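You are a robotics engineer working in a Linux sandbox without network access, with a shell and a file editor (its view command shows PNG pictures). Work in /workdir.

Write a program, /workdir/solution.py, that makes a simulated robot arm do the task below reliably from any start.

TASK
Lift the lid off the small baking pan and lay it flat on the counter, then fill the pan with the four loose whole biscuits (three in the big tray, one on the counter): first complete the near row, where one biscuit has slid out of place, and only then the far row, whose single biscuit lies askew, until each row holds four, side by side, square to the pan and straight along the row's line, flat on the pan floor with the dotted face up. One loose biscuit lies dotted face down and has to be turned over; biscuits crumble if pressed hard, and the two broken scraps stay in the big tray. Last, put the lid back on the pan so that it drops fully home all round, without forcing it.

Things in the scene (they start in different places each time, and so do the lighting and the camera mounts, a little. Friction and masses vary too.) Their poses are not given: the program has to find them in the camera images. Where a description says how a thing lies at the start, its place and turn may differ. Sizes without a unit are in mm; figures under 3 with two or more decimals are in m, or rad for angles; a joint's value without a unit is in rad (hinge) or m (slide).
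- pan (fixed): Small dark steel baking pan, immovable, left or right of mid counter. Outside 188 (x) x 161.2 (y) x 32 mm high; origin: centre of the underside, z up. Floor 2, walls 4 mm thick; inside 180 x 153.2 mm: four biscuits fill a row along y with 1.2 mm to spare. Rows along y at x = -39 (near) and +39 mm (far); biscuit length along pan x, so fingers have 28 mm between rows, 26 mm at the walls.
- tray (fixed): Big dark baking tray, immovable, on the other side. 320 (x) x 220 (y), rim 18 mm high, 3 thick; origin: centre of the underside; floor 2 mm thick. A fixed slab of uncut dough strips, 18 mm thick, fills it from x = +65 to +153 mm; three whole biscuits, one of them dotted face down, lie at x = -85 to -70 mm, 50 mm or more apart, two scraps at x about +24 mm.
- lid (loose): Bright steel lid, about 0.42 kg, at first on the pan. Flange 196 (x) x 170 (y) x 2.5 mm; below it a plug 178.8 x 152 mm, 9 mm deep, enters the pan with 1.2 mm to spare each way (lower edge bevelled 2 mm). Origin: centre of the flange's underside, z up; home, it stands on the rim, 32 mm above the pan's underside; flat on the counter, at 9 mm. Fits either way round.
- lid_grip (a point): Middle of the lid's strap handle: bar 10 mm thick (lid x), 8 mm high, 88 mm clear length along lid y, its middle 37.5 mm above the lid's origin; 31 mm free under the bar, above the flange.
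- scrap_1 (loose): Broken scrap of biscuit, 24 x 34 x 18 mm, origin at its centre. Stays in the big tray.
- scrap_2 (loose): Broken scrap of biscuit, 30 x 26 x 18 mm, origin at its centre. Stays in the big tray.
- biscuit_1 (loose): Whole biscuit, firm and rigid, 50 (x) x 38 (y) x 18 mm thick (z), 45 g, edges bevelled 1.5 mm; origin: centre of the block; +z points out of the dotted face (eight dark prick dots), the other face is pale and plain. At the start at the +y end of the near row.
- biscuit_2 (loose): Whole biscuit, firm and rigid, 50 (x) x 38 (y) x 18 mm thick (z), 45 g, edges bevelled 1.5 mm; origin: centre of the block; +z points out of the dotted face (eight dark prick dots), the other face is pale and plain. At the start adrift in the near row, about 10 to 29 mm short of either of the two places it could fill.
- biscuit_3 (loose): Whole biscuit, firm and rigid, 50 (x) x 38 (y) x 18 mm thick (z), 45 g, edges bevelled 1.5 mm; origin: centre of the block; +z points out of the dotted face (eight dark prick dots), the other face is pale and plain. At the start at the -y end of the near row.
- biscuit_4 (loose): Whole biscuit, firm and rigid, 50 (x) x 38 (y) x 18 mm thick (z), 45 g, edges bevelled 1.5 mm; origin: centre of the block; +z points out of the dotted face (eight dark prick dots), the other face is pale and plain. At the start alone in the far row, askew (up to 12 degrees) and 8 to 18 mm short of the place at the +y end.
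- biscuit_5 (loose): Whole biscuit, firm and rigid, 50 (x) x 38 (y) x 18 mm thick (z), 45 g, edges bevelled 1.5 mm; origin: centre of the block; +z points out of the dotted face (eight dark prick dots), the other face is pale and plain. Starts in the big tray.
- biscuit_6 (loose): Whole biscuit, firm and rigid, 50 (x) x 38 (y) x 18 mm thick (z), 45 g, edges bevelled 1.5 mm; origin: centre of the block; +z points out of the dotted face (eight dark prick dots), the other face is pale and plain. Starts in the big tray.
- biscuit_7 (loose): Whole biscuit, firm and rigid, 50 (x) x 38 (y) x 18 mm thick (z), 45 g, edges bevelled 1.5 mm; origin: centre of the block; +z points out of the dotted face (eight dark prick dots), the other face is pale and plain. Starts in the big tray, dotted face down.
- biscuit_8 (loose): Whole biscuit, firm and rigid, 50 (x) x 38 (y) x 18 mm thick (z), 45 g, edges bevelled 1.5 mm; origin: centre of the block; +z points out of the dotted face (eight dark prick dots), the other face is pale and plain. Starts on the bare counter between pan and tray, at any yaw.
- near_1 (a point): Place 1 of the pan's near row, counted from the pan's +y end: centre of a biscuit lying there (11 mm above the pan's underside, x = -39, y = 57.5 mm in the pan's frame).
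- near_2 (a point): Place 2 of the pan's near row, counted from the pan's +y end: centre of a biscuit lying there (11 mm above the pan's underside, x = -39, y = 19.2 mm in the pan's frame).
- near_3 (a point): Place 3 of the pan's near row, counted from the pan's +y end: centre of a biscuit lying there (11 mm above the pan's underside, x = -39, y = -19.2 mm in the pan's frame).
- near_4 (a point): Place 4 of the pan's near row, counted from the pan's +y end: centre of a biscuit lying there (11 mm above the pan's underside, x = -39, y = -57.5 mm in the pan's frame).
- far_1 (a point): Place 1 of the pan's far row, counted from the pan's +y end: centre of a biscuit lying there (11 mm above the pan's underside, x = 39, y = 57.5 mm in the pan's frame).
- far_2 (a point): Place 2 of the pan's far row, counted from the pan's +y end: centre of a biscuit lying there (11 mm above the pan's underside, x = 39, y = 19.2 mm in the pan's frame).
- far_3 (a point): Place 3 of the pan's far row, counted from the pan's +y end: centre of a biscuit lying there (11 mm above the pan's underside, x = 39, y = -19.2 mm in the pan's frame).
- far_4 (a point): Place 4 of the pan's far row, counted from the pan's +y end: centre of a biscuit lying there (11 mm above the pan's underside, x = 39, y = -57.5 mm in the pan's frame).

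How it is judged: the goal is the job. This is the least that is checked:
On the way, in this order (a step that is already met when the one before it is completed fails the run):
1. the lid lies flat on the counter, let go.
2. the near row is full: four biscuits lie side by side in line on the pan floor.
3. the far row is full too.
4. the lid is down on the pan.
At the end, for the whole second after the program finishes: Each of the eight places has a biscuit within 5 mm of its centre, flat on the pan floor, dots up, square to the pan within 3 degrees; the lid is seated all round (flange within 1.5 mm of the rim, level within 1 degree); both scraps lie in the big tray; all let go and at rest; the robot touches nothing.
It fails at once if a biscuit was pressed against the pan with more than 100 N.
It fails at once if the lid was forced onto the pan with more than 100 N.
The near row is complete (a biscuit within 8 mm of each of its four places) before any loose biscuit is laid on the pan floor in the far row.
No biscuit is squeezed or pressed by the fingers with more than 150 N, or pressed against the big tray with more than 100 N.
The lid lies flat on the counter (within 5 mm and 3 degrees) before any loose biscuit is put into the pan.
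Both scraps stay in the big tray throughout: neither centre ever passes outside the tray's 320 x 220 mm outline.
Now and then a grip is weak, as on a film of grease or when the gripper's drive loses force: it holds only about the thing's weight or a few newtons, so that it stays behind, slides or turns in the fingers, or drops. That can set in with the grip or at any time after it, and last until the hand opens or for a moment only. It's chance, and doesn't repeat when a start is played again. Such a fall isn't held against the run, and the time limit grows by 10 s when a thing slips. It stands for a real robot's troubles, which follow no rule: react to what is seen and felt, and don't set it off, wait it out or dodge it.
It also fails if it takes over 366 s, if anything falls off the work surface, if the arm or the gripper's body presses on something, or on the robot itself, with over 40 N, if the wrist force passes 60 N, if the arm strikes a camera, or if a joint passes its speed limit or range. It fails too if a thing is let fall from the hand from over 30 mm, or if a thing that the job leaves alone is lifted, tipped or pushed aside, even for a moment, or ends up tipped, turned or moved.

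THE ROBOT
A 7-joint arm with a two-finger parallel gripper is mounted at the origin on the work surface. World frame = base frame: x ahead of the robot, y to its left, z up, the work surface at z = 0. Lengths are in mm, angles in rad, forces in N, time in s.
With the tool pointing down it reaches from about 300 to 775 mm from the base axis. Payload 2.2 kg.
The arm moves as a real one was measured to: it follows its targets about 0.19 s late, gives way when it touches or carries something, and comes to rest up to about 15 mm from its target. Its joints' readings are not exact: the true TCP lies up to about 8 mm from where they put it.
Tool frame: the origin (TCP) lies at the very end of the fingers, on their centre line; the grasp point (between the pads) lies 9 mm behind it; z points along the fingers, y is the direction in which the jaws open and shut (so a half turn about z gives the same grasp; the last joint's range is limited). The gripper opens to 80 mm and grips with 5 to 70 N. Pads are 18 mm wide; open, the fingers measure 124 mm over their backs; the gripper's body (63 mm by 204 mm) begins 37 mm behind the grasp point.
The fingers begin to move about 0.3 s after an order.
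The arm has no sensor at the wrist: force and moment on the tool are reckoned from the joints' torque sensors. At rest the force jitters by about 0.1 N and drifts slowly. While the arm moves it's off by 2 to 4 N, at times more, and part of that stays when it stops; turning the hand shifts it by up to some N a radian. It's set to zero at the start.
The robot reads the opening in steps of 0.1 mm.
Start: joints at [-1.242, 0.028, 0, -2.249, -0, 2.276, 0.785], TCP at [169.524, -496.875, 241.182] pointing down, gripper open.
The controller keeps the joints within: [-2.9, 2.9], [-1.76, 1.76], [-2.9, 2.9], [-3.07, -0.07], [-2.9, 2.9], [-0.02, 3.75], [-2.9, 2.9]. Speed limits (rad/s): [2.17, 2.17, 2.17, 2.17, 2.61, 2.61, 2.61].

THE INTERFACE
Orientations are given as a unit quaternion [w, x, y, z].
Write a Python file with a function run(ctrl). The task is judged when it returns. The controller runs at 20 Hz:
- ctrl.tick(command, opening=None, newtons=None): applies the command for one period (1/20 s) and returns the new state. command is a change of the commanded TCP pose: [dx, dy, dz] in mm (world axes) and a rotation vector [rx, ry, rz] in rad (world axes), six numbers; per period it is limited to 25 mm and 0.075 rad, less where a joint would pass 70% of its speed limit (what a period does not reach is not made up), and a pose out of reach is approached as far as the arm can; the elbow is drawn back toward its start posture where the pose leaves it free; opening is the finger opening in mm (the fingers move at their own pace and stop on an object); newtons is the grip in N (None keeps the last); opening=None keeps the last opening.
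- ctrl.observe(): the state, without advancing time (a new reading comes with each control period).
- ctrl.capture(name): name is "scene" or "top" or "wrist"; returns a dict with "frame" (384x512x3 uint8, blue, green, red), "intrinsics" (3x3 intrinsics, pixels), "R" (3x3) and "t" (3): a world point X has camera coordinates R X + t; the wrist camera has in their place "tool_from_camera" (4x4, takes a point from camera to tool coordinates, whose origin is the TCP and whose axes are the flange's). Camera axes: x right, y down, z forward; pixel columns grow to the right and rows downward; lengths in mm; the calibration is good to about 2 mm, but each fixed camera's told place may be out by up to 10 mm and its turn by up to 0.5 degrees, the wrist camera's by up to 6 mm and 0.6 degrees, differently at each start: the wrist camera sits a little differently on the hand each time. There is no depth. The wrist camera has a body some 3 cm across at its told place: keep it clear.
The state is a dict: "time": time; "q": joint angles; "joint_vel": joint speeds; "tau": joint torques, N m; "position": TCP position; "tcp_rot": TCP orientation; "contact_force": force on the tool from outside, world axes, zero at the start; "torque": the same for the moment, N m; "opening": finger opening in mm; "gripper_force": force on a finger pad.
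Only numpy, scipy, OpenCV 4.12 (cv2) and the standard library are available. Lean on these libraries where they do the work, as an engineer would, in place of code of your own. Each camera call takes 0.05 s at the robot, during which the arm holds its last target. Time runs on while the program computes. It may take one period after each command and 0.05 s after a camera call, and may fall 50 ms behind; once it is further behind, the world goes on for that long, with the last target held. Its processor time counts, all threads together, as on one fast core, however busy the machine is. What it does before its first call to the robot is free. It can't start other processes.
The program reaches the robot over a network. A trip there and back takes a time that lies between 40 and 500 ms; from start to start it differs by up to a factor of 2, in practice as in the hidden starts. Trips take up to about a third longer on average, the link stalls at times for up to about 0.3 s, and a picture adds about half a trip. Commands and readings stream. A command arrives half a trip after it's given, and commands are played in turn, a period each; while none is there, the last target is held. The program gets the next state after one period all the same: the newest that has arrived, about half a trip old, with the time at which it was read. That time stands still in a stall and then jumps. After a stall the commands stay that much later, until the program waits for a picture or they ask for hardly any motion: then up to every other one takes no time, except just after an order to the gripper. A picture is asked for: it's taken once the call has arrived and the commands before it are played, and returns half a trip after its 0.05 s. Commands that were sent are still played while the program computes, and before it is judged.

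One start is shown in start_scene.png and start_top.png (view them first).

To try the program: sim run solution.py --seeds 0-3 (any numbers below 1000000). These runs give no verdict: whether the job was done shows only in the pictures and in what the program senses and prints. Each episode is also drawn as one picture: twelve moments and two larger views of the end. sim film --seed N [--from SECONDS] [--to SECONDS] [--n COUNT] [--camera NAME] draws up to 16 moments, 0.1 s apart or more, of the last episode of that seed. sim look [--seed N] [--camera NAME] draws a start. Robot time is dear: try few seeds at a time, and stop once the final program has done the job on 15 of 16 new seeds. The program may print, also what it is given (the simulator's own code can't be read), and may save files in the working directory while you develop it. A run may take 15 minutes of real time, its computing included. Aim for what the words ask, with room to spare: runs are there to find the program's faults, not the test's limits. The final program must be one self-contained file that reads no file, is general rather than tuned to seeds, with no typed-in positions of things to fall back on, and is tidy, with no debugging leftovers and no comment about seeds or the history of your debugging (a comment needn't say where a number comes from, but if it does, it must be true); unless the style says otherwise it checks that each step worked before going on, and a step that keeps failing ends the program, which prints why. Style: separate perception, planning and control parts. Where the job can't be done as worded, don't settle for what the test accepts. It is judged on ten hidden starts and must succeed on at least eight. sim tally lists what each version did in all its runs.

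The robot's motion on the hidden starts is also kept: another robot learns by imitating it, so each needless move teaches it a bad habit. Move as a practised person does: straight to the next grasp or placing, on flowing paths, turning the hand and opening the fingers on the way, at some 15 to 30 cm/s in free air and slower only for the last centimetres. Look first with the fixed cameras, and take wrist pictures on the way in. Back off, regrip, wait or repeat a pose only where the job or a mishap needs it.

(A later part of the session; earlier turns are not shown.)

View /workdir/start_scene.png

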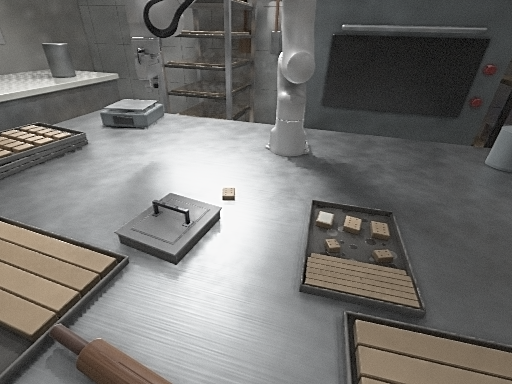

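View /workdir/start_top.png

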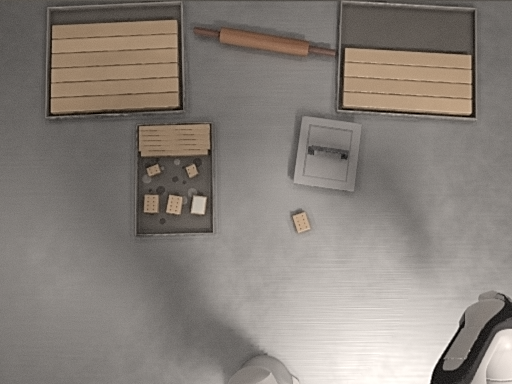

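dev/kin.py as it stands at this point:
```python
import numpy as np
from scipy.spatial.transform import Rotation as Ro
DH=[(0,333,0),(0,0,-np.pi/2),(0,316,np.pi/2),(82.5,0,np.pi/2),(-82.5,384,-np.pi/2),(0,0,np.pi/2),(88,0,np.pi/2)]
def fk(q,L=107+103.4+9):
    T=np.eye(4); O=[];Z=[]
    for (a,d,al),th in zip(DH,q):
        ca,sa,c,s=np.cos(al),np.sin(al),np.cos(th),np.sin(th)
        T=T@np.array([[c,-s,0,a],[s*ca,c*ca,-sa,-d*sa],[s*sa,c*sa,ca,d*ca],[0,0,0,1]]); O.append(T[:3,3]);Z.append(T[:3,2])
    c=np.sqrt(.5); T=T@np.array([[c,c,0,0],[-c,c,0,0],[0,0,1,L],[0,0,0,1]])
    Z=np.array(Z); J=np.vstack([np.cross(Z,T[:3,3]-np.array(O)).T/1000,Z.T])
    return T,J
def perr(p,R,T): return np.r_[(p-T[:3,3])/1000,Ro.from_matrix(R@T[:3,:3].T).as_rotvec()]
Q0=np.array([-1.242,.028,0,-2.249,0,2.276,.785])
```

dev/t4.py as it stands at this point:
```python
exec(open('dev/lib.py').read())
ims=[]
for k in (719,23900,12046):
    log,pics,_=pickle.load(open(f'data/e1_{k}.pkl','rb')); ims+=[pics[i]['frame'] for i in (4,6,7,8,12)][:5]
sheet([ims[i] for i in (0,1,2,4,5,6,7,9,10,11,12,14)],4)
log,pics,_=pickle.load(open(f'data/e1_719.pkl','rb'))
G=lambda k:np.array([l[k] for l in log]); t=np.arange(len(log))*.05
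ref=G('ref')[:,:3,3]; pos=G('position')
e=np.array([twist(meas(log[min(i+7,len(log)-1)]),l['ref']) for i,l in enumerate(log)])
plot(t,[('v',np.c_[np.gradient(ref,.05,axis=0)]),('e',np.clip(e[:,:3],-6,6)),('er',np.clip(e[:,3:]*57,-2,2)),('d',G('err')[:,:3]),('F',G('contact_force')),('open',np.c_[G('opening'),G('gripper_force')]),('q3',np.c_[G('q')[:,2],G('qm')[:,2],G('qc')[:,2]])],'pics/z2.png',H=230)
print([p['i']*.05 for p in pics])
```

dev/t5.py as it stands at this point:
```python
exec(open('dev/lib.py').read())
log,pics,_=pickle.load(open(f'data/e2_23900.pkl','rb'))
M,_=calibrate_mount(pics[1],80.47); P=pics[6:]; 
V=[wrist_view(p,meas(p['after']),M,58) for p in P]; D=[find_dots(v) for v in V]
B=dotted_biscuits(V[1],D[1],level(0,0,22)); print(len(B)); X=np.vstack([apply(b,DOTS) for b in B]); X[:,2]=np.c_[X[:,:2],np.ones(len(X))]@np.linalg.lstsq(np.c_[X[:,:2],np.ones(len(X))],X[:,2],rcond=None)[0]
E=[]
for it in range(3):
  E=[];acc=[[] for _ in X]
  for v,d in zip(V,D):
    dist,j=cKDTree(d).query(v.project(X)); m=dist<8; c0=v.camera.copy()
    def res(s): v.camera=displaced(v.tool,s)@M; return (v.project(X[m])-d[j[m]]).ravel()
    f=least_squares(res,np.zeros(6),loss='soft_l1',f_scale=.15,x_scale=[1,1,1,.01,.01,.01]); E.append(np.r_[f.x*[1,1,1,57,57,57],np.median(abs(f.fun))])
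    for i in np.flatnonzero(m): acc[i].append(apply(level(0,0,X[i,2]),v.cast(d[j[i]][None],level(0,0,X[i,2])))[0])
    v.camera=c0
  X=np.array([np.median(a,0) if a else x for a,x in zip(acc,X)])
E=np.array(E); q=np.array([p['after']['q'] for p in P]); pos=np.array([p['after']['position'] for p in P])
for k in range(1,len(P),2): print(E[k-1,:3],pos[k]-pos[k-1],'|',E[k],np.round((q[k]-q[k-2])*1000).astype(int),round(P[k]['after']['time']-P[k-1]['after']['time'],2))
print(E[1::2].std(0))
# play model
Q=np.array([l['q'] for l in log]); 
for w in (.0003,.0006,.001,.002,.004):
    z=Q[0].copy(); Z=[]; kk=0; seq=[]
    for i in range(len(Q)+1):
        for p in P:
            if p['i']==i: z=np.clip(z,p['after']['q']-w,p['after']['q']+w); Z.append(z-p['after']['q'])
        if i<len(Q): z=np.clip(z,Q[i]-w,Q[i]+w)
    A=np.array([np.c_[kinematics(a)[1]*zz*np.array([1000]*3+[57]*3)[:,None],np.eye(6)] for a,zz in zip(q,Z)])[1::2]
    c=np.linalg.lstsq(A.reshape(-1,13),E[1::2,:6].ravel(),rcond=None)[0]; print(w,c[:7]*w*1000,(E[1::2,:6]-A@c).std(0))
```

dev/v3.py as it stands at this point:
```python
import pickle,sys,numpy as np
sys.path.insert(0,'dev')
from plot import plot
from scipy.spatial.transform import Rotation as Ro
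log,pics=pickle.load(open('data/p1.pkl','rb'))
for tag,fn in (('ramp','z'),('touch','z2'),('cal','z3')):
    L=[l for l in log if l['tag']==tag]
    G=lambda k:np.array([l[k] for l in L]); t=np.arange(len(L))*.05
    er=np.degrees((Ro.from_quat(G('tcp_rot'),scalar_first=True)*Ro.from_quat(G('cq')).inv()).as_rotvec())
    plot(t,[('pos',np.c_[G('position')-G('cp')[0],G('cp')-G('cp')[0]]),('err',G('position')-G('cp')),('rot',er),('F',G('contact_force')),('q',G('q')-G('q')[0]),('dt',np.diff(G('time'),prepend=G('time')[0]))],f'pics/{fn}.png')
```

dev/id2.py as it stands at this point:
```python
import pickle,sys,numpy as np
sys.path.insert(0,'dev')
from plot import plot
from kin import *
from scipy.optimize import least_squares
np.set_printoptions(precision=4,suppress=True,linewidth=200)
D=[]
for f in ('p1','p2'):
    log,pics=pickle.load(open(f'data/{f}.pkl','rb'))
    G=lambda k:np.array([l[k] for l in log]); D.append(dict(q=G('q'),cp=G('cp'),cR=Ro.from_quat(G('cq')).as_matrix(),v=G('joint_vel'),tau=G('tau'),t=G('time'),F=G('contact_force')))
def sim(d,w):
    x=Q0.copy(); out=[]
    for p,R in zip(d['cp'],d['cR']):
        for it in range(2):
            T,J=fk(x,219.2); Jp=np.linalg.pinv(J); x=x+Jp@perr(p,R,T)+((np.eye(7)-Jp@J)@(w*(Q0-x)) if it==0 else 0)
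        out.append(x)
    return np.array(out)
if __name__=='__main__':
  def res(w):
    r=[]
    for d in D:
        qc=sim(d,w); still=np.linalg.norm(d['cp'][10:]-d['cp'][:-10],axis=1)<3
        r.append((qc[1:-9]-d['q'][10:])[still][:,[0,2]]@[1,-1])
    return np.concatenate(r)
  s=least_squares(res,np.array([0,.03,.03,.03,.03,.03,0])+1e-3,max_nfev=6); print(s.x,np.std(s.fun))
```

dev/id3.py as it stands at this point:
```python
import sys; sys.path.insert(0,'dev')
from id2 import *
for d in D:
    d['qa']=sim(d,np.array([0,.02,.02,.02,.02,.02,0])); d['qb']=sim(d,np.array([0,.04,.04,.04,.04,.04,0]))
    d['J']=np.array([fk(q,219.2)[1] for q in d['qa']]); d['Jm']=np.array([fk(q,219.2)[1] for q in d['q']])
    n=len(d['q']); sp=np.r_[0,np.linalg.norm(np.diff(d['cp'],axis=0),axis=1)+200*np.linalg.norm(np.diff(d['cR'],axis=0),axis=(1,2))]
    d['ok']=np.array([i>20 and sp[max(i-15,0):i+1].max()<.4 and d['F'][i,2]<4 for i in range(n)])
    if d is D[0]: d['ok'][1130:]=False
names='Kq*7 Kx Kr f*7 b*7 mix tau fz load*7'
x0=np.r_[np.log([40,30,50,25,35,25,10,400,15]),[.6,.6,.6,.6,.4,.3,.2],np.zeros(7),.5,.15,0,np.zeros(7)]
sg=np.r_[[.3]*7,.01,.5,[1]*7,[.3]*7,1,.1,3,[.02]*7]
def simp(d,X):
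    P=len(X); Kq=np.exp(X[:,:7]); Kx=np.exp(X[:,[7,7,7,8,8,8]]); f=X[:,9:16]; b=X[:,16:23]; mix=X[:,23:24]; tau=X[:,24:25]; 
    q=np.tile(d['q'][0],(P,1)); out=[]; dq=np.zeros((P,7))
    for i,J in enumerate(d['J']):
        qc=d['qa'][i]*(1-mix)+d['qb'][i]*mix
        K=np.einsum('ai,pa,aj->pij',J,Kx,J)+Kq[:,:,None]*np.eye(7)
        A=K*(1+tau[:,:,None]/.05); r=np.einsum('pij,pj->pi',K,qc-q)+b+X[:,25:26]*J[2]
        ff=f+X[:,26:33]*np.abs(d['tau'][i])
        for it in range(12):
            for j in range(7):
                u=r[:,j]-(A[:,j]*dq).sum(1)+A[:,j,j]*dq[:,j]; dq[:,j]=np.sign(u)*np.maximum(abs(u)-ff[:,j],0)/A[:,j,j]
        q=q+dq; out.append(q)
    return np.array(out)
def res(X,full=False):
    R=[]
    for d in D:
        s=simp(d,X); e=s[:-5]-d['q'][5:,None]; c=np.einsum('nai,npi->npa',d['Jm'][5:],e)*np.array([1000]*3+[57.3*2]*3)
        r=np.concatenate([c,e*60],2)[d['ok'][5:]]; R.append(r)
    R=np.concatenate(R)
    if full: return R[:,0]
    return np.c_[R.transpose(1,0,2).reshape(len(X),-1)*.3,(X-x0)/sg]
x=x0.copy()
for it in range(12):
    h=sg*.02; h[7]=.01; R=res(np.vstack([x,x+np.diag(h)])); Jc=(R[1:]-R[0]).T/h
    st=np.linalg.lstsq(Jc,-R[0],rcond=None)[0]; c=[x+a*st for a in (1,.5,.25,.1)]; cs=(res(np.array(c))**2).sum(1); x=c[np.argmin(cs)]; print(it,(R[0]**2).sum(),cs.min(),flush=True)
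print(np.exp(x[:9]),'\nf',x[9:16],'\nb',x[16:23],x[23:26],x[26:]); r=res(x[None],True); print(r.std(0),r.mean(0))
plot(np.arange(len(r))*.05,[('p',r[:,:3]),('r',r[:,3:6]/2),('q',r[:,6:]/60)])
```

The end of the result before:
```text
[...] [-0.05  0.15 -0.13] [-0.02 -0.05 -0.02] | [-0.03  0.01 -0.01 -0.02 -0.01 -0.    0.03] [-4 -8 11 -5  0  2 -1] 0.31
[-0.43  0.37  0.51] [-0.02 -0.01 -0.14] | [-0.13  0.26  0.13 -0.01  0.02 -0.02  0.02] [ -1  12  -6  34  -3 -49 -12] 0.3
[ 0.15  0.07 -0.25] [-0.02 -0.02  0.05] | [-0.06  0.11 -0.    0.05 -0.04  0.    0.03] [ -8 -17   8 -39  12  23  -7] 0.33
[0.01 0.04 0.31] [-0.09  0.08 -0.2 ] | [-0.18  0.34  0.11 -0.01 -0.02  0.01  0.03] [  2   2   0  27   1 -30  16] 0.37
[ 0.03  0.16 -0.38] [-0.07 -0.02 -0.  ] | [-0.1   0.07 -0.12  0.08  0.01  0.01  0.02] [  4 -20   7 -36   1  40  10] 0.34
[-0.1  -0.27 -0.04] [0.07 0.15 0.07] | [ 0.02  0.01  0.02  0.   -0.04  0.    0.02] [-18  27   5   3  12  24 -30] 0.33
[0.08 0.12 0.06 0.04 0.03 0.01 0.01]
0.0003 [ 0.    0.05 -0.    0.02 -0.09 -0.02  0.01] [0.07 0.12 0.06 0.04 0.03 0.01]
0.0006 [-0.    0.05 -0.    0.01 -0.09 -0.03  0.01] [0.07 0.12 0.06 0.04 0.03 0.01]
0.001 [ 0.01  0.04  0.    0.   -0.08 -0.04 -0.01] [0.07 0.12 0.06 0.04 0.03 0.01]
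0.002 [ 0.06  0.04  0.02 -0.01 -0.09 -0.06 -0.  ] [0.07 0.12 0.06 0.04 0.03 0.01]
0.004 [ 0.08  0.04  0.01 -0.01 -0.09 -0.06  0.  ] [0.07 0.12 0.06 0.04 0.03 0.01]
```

```bash
cd /workdir; cat > dev/t6.py <<'E'
exec(open('dev/lib.py').read())
log,pics,_=pickle.load(open(f'data/e2_23900.pkl','rb')); P=pics[7::2]
e=np.array([twist(meas(p['after']),log[p['i']-1]['model']) for p in P])*[1,1,1,57,57,57]; print(e.mean(0),e.std(0)); print(e[:12])
A=ArmModel
# torque at rest vs direction
for p in P[:14]:
    l=log[p['i']-1]; q=p['after']['q']; J=kinematics(q)[1]; K=np.diag(A.JOINT_STIFFNESS)+J.T*A.TOOL_STIFFNESS@J
    print((K@(l['qc']-q)+A.BIAS-A.SAG*J[2])/A.FRICTION,(K@(l['qc']-l['qm'])+A.BIAS-A.SAG*J[2])/A.FRICTION)
L=log[260:560]; G=lambda k:np.array([l[k] for l in L]); t=np.arange(len(L))*.05
plot(t,[('xyz'[i],np.c_[G('position')[:,i],G('model')[:,i,3],G('cpose')[:,i,3]]) for i in range(3)]+[('q%d'%(i+1),np.c_[G('q')[:,i],G('qm')[:,i],G('qc')[:,i]]) for i in (0,2,4,6)],H=230)
E
python3 dev/t6.py
```

View /workdir/pics/z.png

```text
[ 0.83 -0.12  0.34 -0.01 -0.01  0.07] [0.64 0.9  0.4  0.1  0.14 0.1 ]
[[-0.28 -0.35  0.35 -0.15  0.04  0.13]
 [ 2.19 -0.38 -0.21 -0.02  0.04 -0.04]
 [ 0.63 -0.1   0.1   0.18 -0.13  0.03]
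 [ 2.16 -0.55  0.64 -0.06 -0.11 -0.03]
 [ 0.77  0.67  0.77  0.11  0.21  0.11]
 [ 0.73 -0.59  0.13 -0.06 -0.18 -0.01]
 [ 1.17 -1.97  0.06 -0.01 -0.18 -0.14]
 [ 1.5   1.16  0.45  0.06  0.03  0.23]
 [ 0.65 -0.05  0.06  0.17 -0.13  0.05]
 [ 0.67 -0.53  0.08 -0.06 -0.17  0.01]
 [-0.31 -0.4   0.38  0.01  0.09  0.1 ]
 [ 1.06  0.74  1.01  0.12  0.04  0.11]]
[ 4.8   1.12 -3.03  1.01  0.88  1.12 -1.2 ] [ 1.    1.01 -1.01  0.99 -0.95  1.   -0.25]
[ 1.71 -0.93 -0.25  0.16  1.91 -1.01 -1.51] [-1.21 -1.    0.87  1.03  0.97 -0.98 -0.95]
[ 3.08 -0.88 -2.17 -1.21 -0.44  0.81  0.75] [ 0.87 -1.02 -1.05 -0.97 -1.01  1.01  0.99]
[ 0.31 -0.66  0.75 -1.86  1.45 -1.11 -1.24] [-1.1  -1.03  0.94 -0.95  0.99 -0.98 -0.97]
[ 2.09  1.3  -1.77  0.41 -0.79 -0.81  1.03] [ 1.09  1.03 -0.92  0.99 -0.99 -1.01  0.99]
[-0.33 -0.89  1.19 -1.19  1.25  0.82 -1.13] [-0.86 -1.02  1.07 -0.97  1.01  1.01 -1.  ]
[ 2.49 -0.92  1.05 -1.17  1.15  0.82  0.87] [ 1.09 -1.03  0.59 -0.95  1.    1.02  1.  ]
[-0.52 -0.74 -1.39  0.2  -0.92 -0.99 -0.79] [-0.47 -1.   -0.95  1.03 -0.98 -0.98 -1.02]
[ 1.58 -0.91 -1.36 -1.19 -1.01  0.8   1.13] [ 0.88 -1.02 -1.08 -0.96 -1.    1.01  1.  ]
[-0.75 -0.91  1.39 -1.16  1.1   0.83 -1.02] [-0.85 -1.02  1.07 -0.97  1.01  1.01 -1.  ]
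[ 1.48  1.07 -1.17  1.1  -0.52  1.13  1.11] [ 0.96  0.99 -1.02  1.01 -0.62  1.01  1.01]
[ 1.35 -0.57 -1.33  0.1  -1.05 -0.98  1.16] [ 1.1  -0.98 -0.93  0.79 -0.99 -0.99  0.98]
[-0.88  1.28  1.47  0.42  1.08 -0.81 -0.95] [-1.13  1.04  0.92  0.98  0.97 -1.01 -0.98]
[ 1.13 -0.92 -1.28 -1.17 -1.06  0.83  1.19] [ 0.87 -1.02 -1.03 -0.96 -1.01  1.01  1.  ]
```

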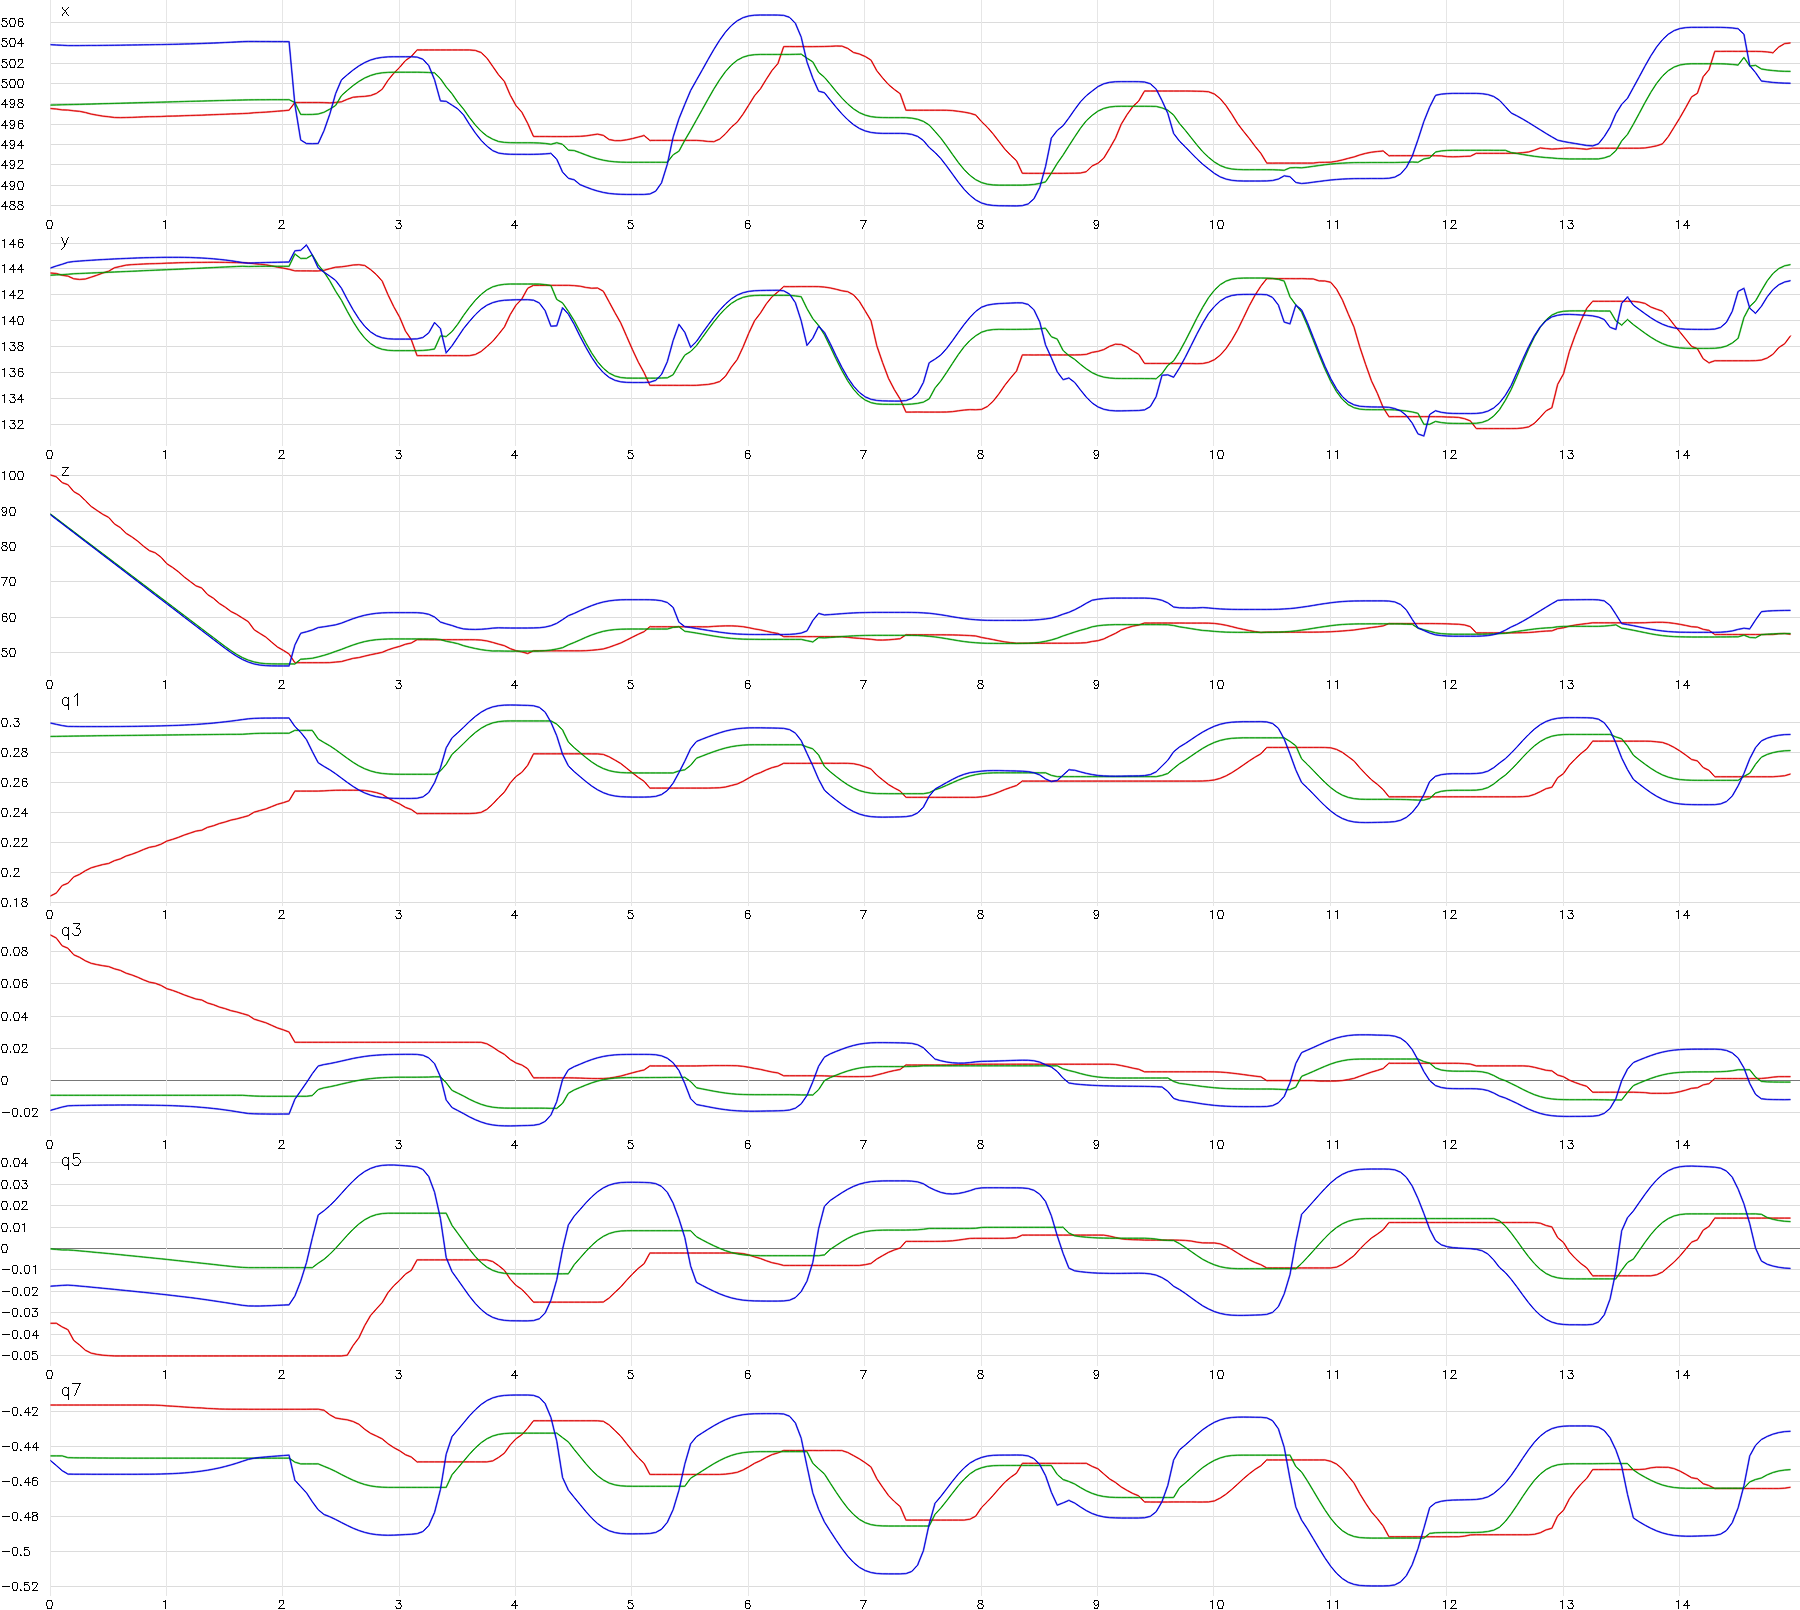

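```bash
cd /workdir; cat > dev/t7.py <<'E'
exec(open('dev/lib.py').read())
for k,fn in ((23900,'z'),(12046,'z2')):
    L,pics,_=pickle.load(open(f'data/e1_{k}.pkl','rb')); G=lambda k:np.array([l[k] for l in L]); t=np.arange(len(L))*.05
    plot(t,[('q%d'%(i+1),np.c_[G('q')[:,i],G('qm')[:,i],G('qc')[:,i]]) for i in (1,2,3,4)],f'pics/{fn}.png',H=200)
sheet([cv2.imread('pics/z.png'),cv2.imread('pics/z2.png')],1)
E
python3 dev/t7.py
```

View /workdir/pics/z.png

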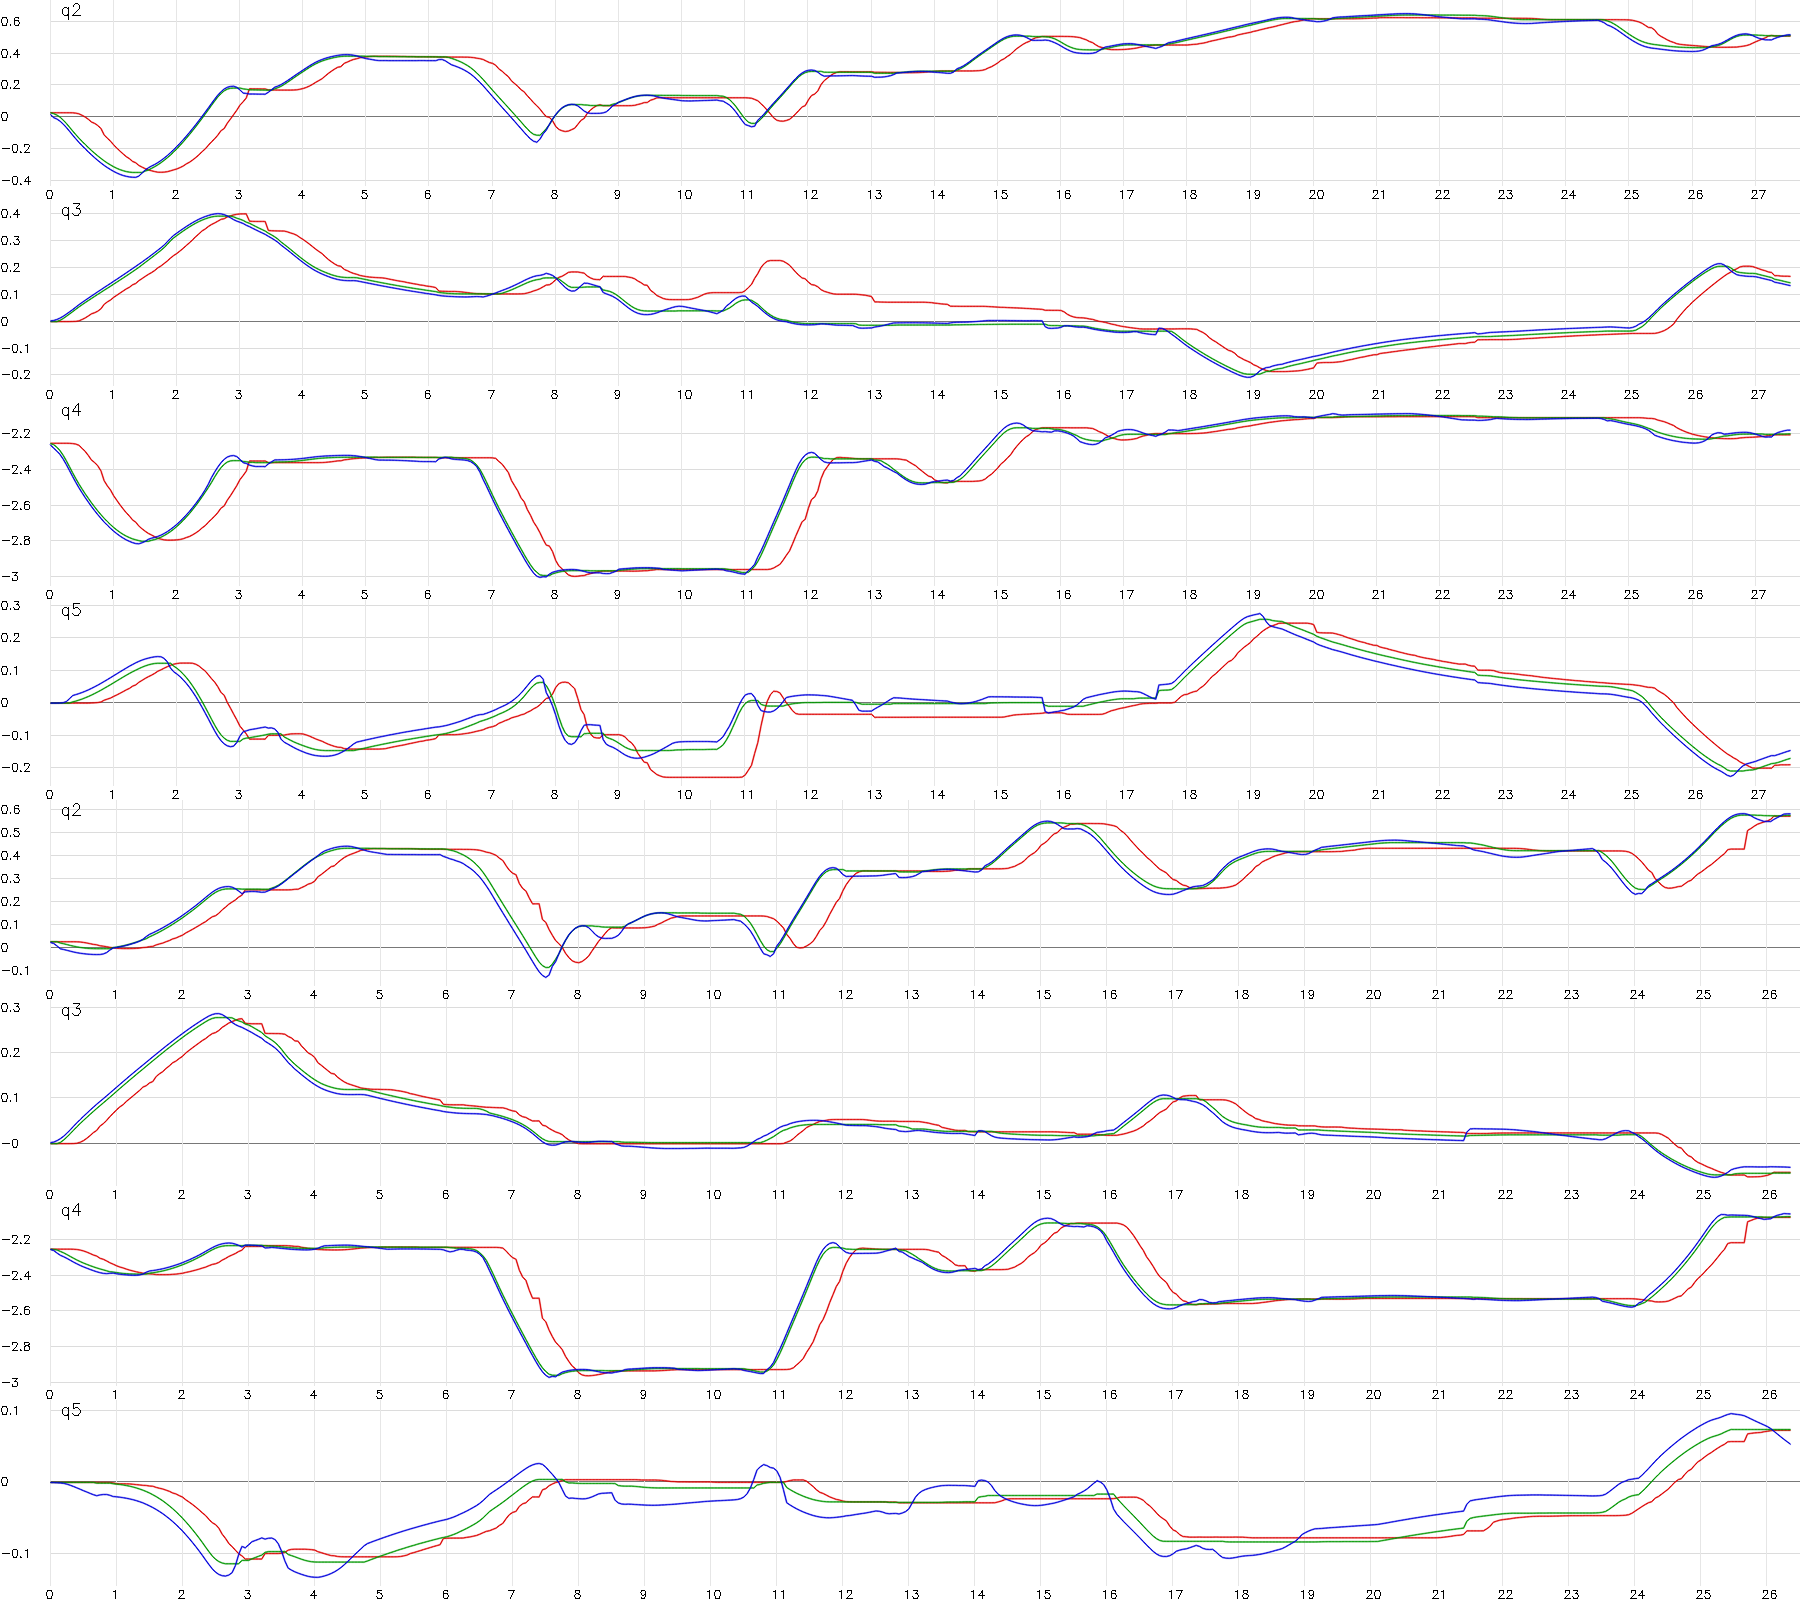

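```bash
cd /workdir; cat > dev/id4.py <<'E'
exec(open('dev/lib.py').read())
np.set_printoptions(precision=3)
from kin import fk,perr,Q0
D=[]
for f in ('p1','p2','e2_23900','e1_719','e1_12046'):
    r=pickle.load(open(f'data/{f}.pkl','rb')); log,pics=r[:2]; G=lambda k:np.array([l[k] for l in log])
    if f[0]=='p': cp,cR=G('cp'),Rotation.from_quat(G('cq')).as_matrix(); load=np.zeros(len(log))
    else: cp,cR=G('cpose')[:,:3,3]+[.066,-.195,.33],G('cpose')[:,:3,:3]; load=G('load')
    d=dict(cp=cp,cR=cR,tau=G('tau'),load=load,q0=log[0]['q']); obs=[]
    if f[0]=='p':
        sp=np.r_[0,np.linalg.norm(np.diff(cp,axis=0),axis=1)+200*np.linalg.norm(np.diff(cR,axis=0),axis=(1,2))]
        obs=[(i-6,log[i]['q']) for i in range(20,len(log) if f=='p2' else 1130,6) if sp[i-15:i+1].max()<.4 and log[i]['contact_force'][2]<4]
    elif f[1]=='2': obs=[(p['i']-1,p['after']['q']) for p in pics[11::2]]*2
    else: obs=[(p['i']-1,p['after']['q']) for p in [pics[i] for i in (4,5,9,10,13)]]
    d['oi']=np.array([o[0] for o in obs]); d['oq']=np.array([o[1] for o in obs]); d['oJ']=np.array([fk(q,219.2)[1] for q in d['oq']]); D.append(d)
def sim(d,w):
    x=Q0.copy(); out=[]
    for p,R in zip(d['cp'],d['cR']):
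        for it in range(2):
            T,J=fk(x,219.2); Jp=np.linalg.pinv(J); x=x+Jp@perr(p,R,T)+((np.eye(7)-Jp@J)@(w*(Q0-x)) if it==0 else 0)
        out.append(x)
    return np.array(out)
W0=np.array([0,1,1,1,1,1,0])*.034
for d in D:
    d['qa']=sim(d,W0); d['dq']=np.array([(sim(d,W0+.002*np.array(e))-d['qa'])/.002 for e in ([0,0,1,0,0,0,0],[0,0,0,0,1,0,0],[0,1,0,1,0,1,0])])
    d['J']=np.array([fk(q,219.2)[1] for q in d['qa']]); d['Jf']=np.array([fk(q,0)[1] for q in d['qa']])
x0=np.r_[np.log([40,30,50,25,35,25,10,400,15]),[.6,.6,.9,.8,.8,.8,.25],np.zeros(7),0,.14,0,np.zeros(7),.5,0,0,0,0,0]
sg=np.r_[[.3]*7,.01,.5,[1]*7,[.3]*7,.01,.1,3,[.02]*7,1,.01,.01,.3,.3,.3]
def simp(d,X):
    P=len(X); Kq=np.exp(X[:,:7]); Kx=np.exp(X[:,[7,7,7,8,8,8]]); f=X[:,9:16]; b=X[:,16:23]; tau=X[:,24:25]; w=X[:,[23,34,35]]
    q=np.tile(d['q0'],(P,1)); out=[]; dq=np.zeros((P,7))
    for i,J in enumerate(d['J']):
        qc=d['qa'][i]+w@d['dq'][:,i]; Js=d['Jf'][i]+X[:,33,None,None]*(J-d['Jf'][i])
        K=np.einsum('pai,pa,paj->pij',Js,Kx,Js)+Kq[:,:,None]*np.eye(7)
        A=K*(1+tau[:,:,None]/.05); r=np.einsum('pij,pj->pi',K,qc-q)+b+(X[:,25:26]-d['load'][i]*(1+X[:,36:37]))*J[2]
        ff=f+X[:,26:33]*np.abs(d['tau'][i])
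        for it in range(8):
            for j in range(7):
                u=r[:,j]-(A[:,j]*dq).sum(1)+A[:,j,j]*dq[:,j]; dq[:,j]=np.sign(u)*np.maximum(abs(u)-ff[:,j],0)/A[:,j,j]
        q=q+dq; out.append(q)
    out+= [out[-1]]*5
    return np.array(out)
def res(X,full=False):
    R=[]; X=X.copy(); Y=X.copy(); Y[:,24]=1e-3
    for d in D:
        s=simp(d,Y); e=s[d['oi']]-d['oq'][:,None]; c=np.einsum('nai,npi->npa',d['oJ'],e)*np.array([1000]*3+[57.3*2]*3)
        R.append(np.concatenate([c,e*60],2))
    if full: return [r[:,0] for r in R]
    R=np.concatenate(R); R=R/(1+(R/1.5)**2)**.25
    return np.c_[R.transpose(1,0,2).reshape(len(X),-1),(X-x0)/sg]
x=x0.copy()
for it in range(10):
    h=sg*.02; h[7]=.01; R=res(np.vstack([x,x+np.diag(h)])); Jc=(R[1:]-R[0]).T/h
    st=np.linalg.lstsq(Jc,-R[0],rcond=None)[0]; c=[x+a*st for a in (1.5,1,.5,.25,.1)]; cs=(res(np.array(c))**2).sum(1); x=c[np.argmin(cs)]; print(it,(R[0]**2).sum(),cs.min(),flush=True)
print(np.exp(x[:9]),'\nf',x[9:16],'\nb',x[16:23],x[23:26],x[26:33],x[33:])
for r in res(x[None],True): print(len(r),r.std(0),r.mean(0)[:6])
E
time python3 dev/id4.py
```

```text
0 1348.0658566702364 325.4740594874747
1 325.4740594874747 152.29341083993586
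2 152.29341083993586 145.05503425389085
3 145.05503425389085 143.8812045355123
4 143.8812045355123 143.8690401635689
5 143.8690401635689 143.8634092008162
6 143.8634092008162 143.8596672257187
7 143.8596672257187 143.8527139934482
8 143.8527139934482 143.8521746605974
9 143.8521746605974 143.8660016473826
[ 47.43   30.937  40.538  24.458  41.717  28.434   9.233 399.79   13.127] 
f [0.937 0.701 0.725 0.656 0.99  0.828 0.305] 
b [ 0.174 -0.083 -0.017  0.167 -0.052  0.165  0.027] [-0.001  0.14  -2.309] [-0.025  0.009  0.015  0.003 -0.002 -0.01  -0.002] [ 0.559 -0.003 -0.006 -0.034  0.     0.   ]
47 [0.443 0.543 0.76  0.315 0.308 0.374 0.213 0.088 0.208 0.085 0.216 0.186 0.379] [ 0.064 -0.466  0.309  0.092 -0.039 -0.012]
51 [0.201 0.584 0.217 0.087 0.083 0.069 0.122 0.063 0.111 0.08  0.067 0.067 0.043] [-0.179 -0.027  0.021  0.024 -0.033 -0.013]
56 [0.174 0.275 0.18  0.046 0.102 0.091 0.246 0.041 0.215 0.068 0.192 0.091 0.146] [-0.296  0.171 -0.059 -0.021  0.013  0.027]
5 [0.47  0.509 0.179 0.142 0.203 0.163 0.154 0.066 0.138 0.087 0.107 0.116 0.083] [-0.164 -0.846 -0.235 -0.169 -0.026 -0.063]
5 [0.514 0.454 0.337 0.109 0.174 0.161 0.319 0.052 0.262 0.061 0.18  0.061 0.106] [ 0.279 -0.268 -0.104 -0.148 -0.047  0.081]

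real	0m58.341s
user	1m1.815s
sys	0m0.103s
```

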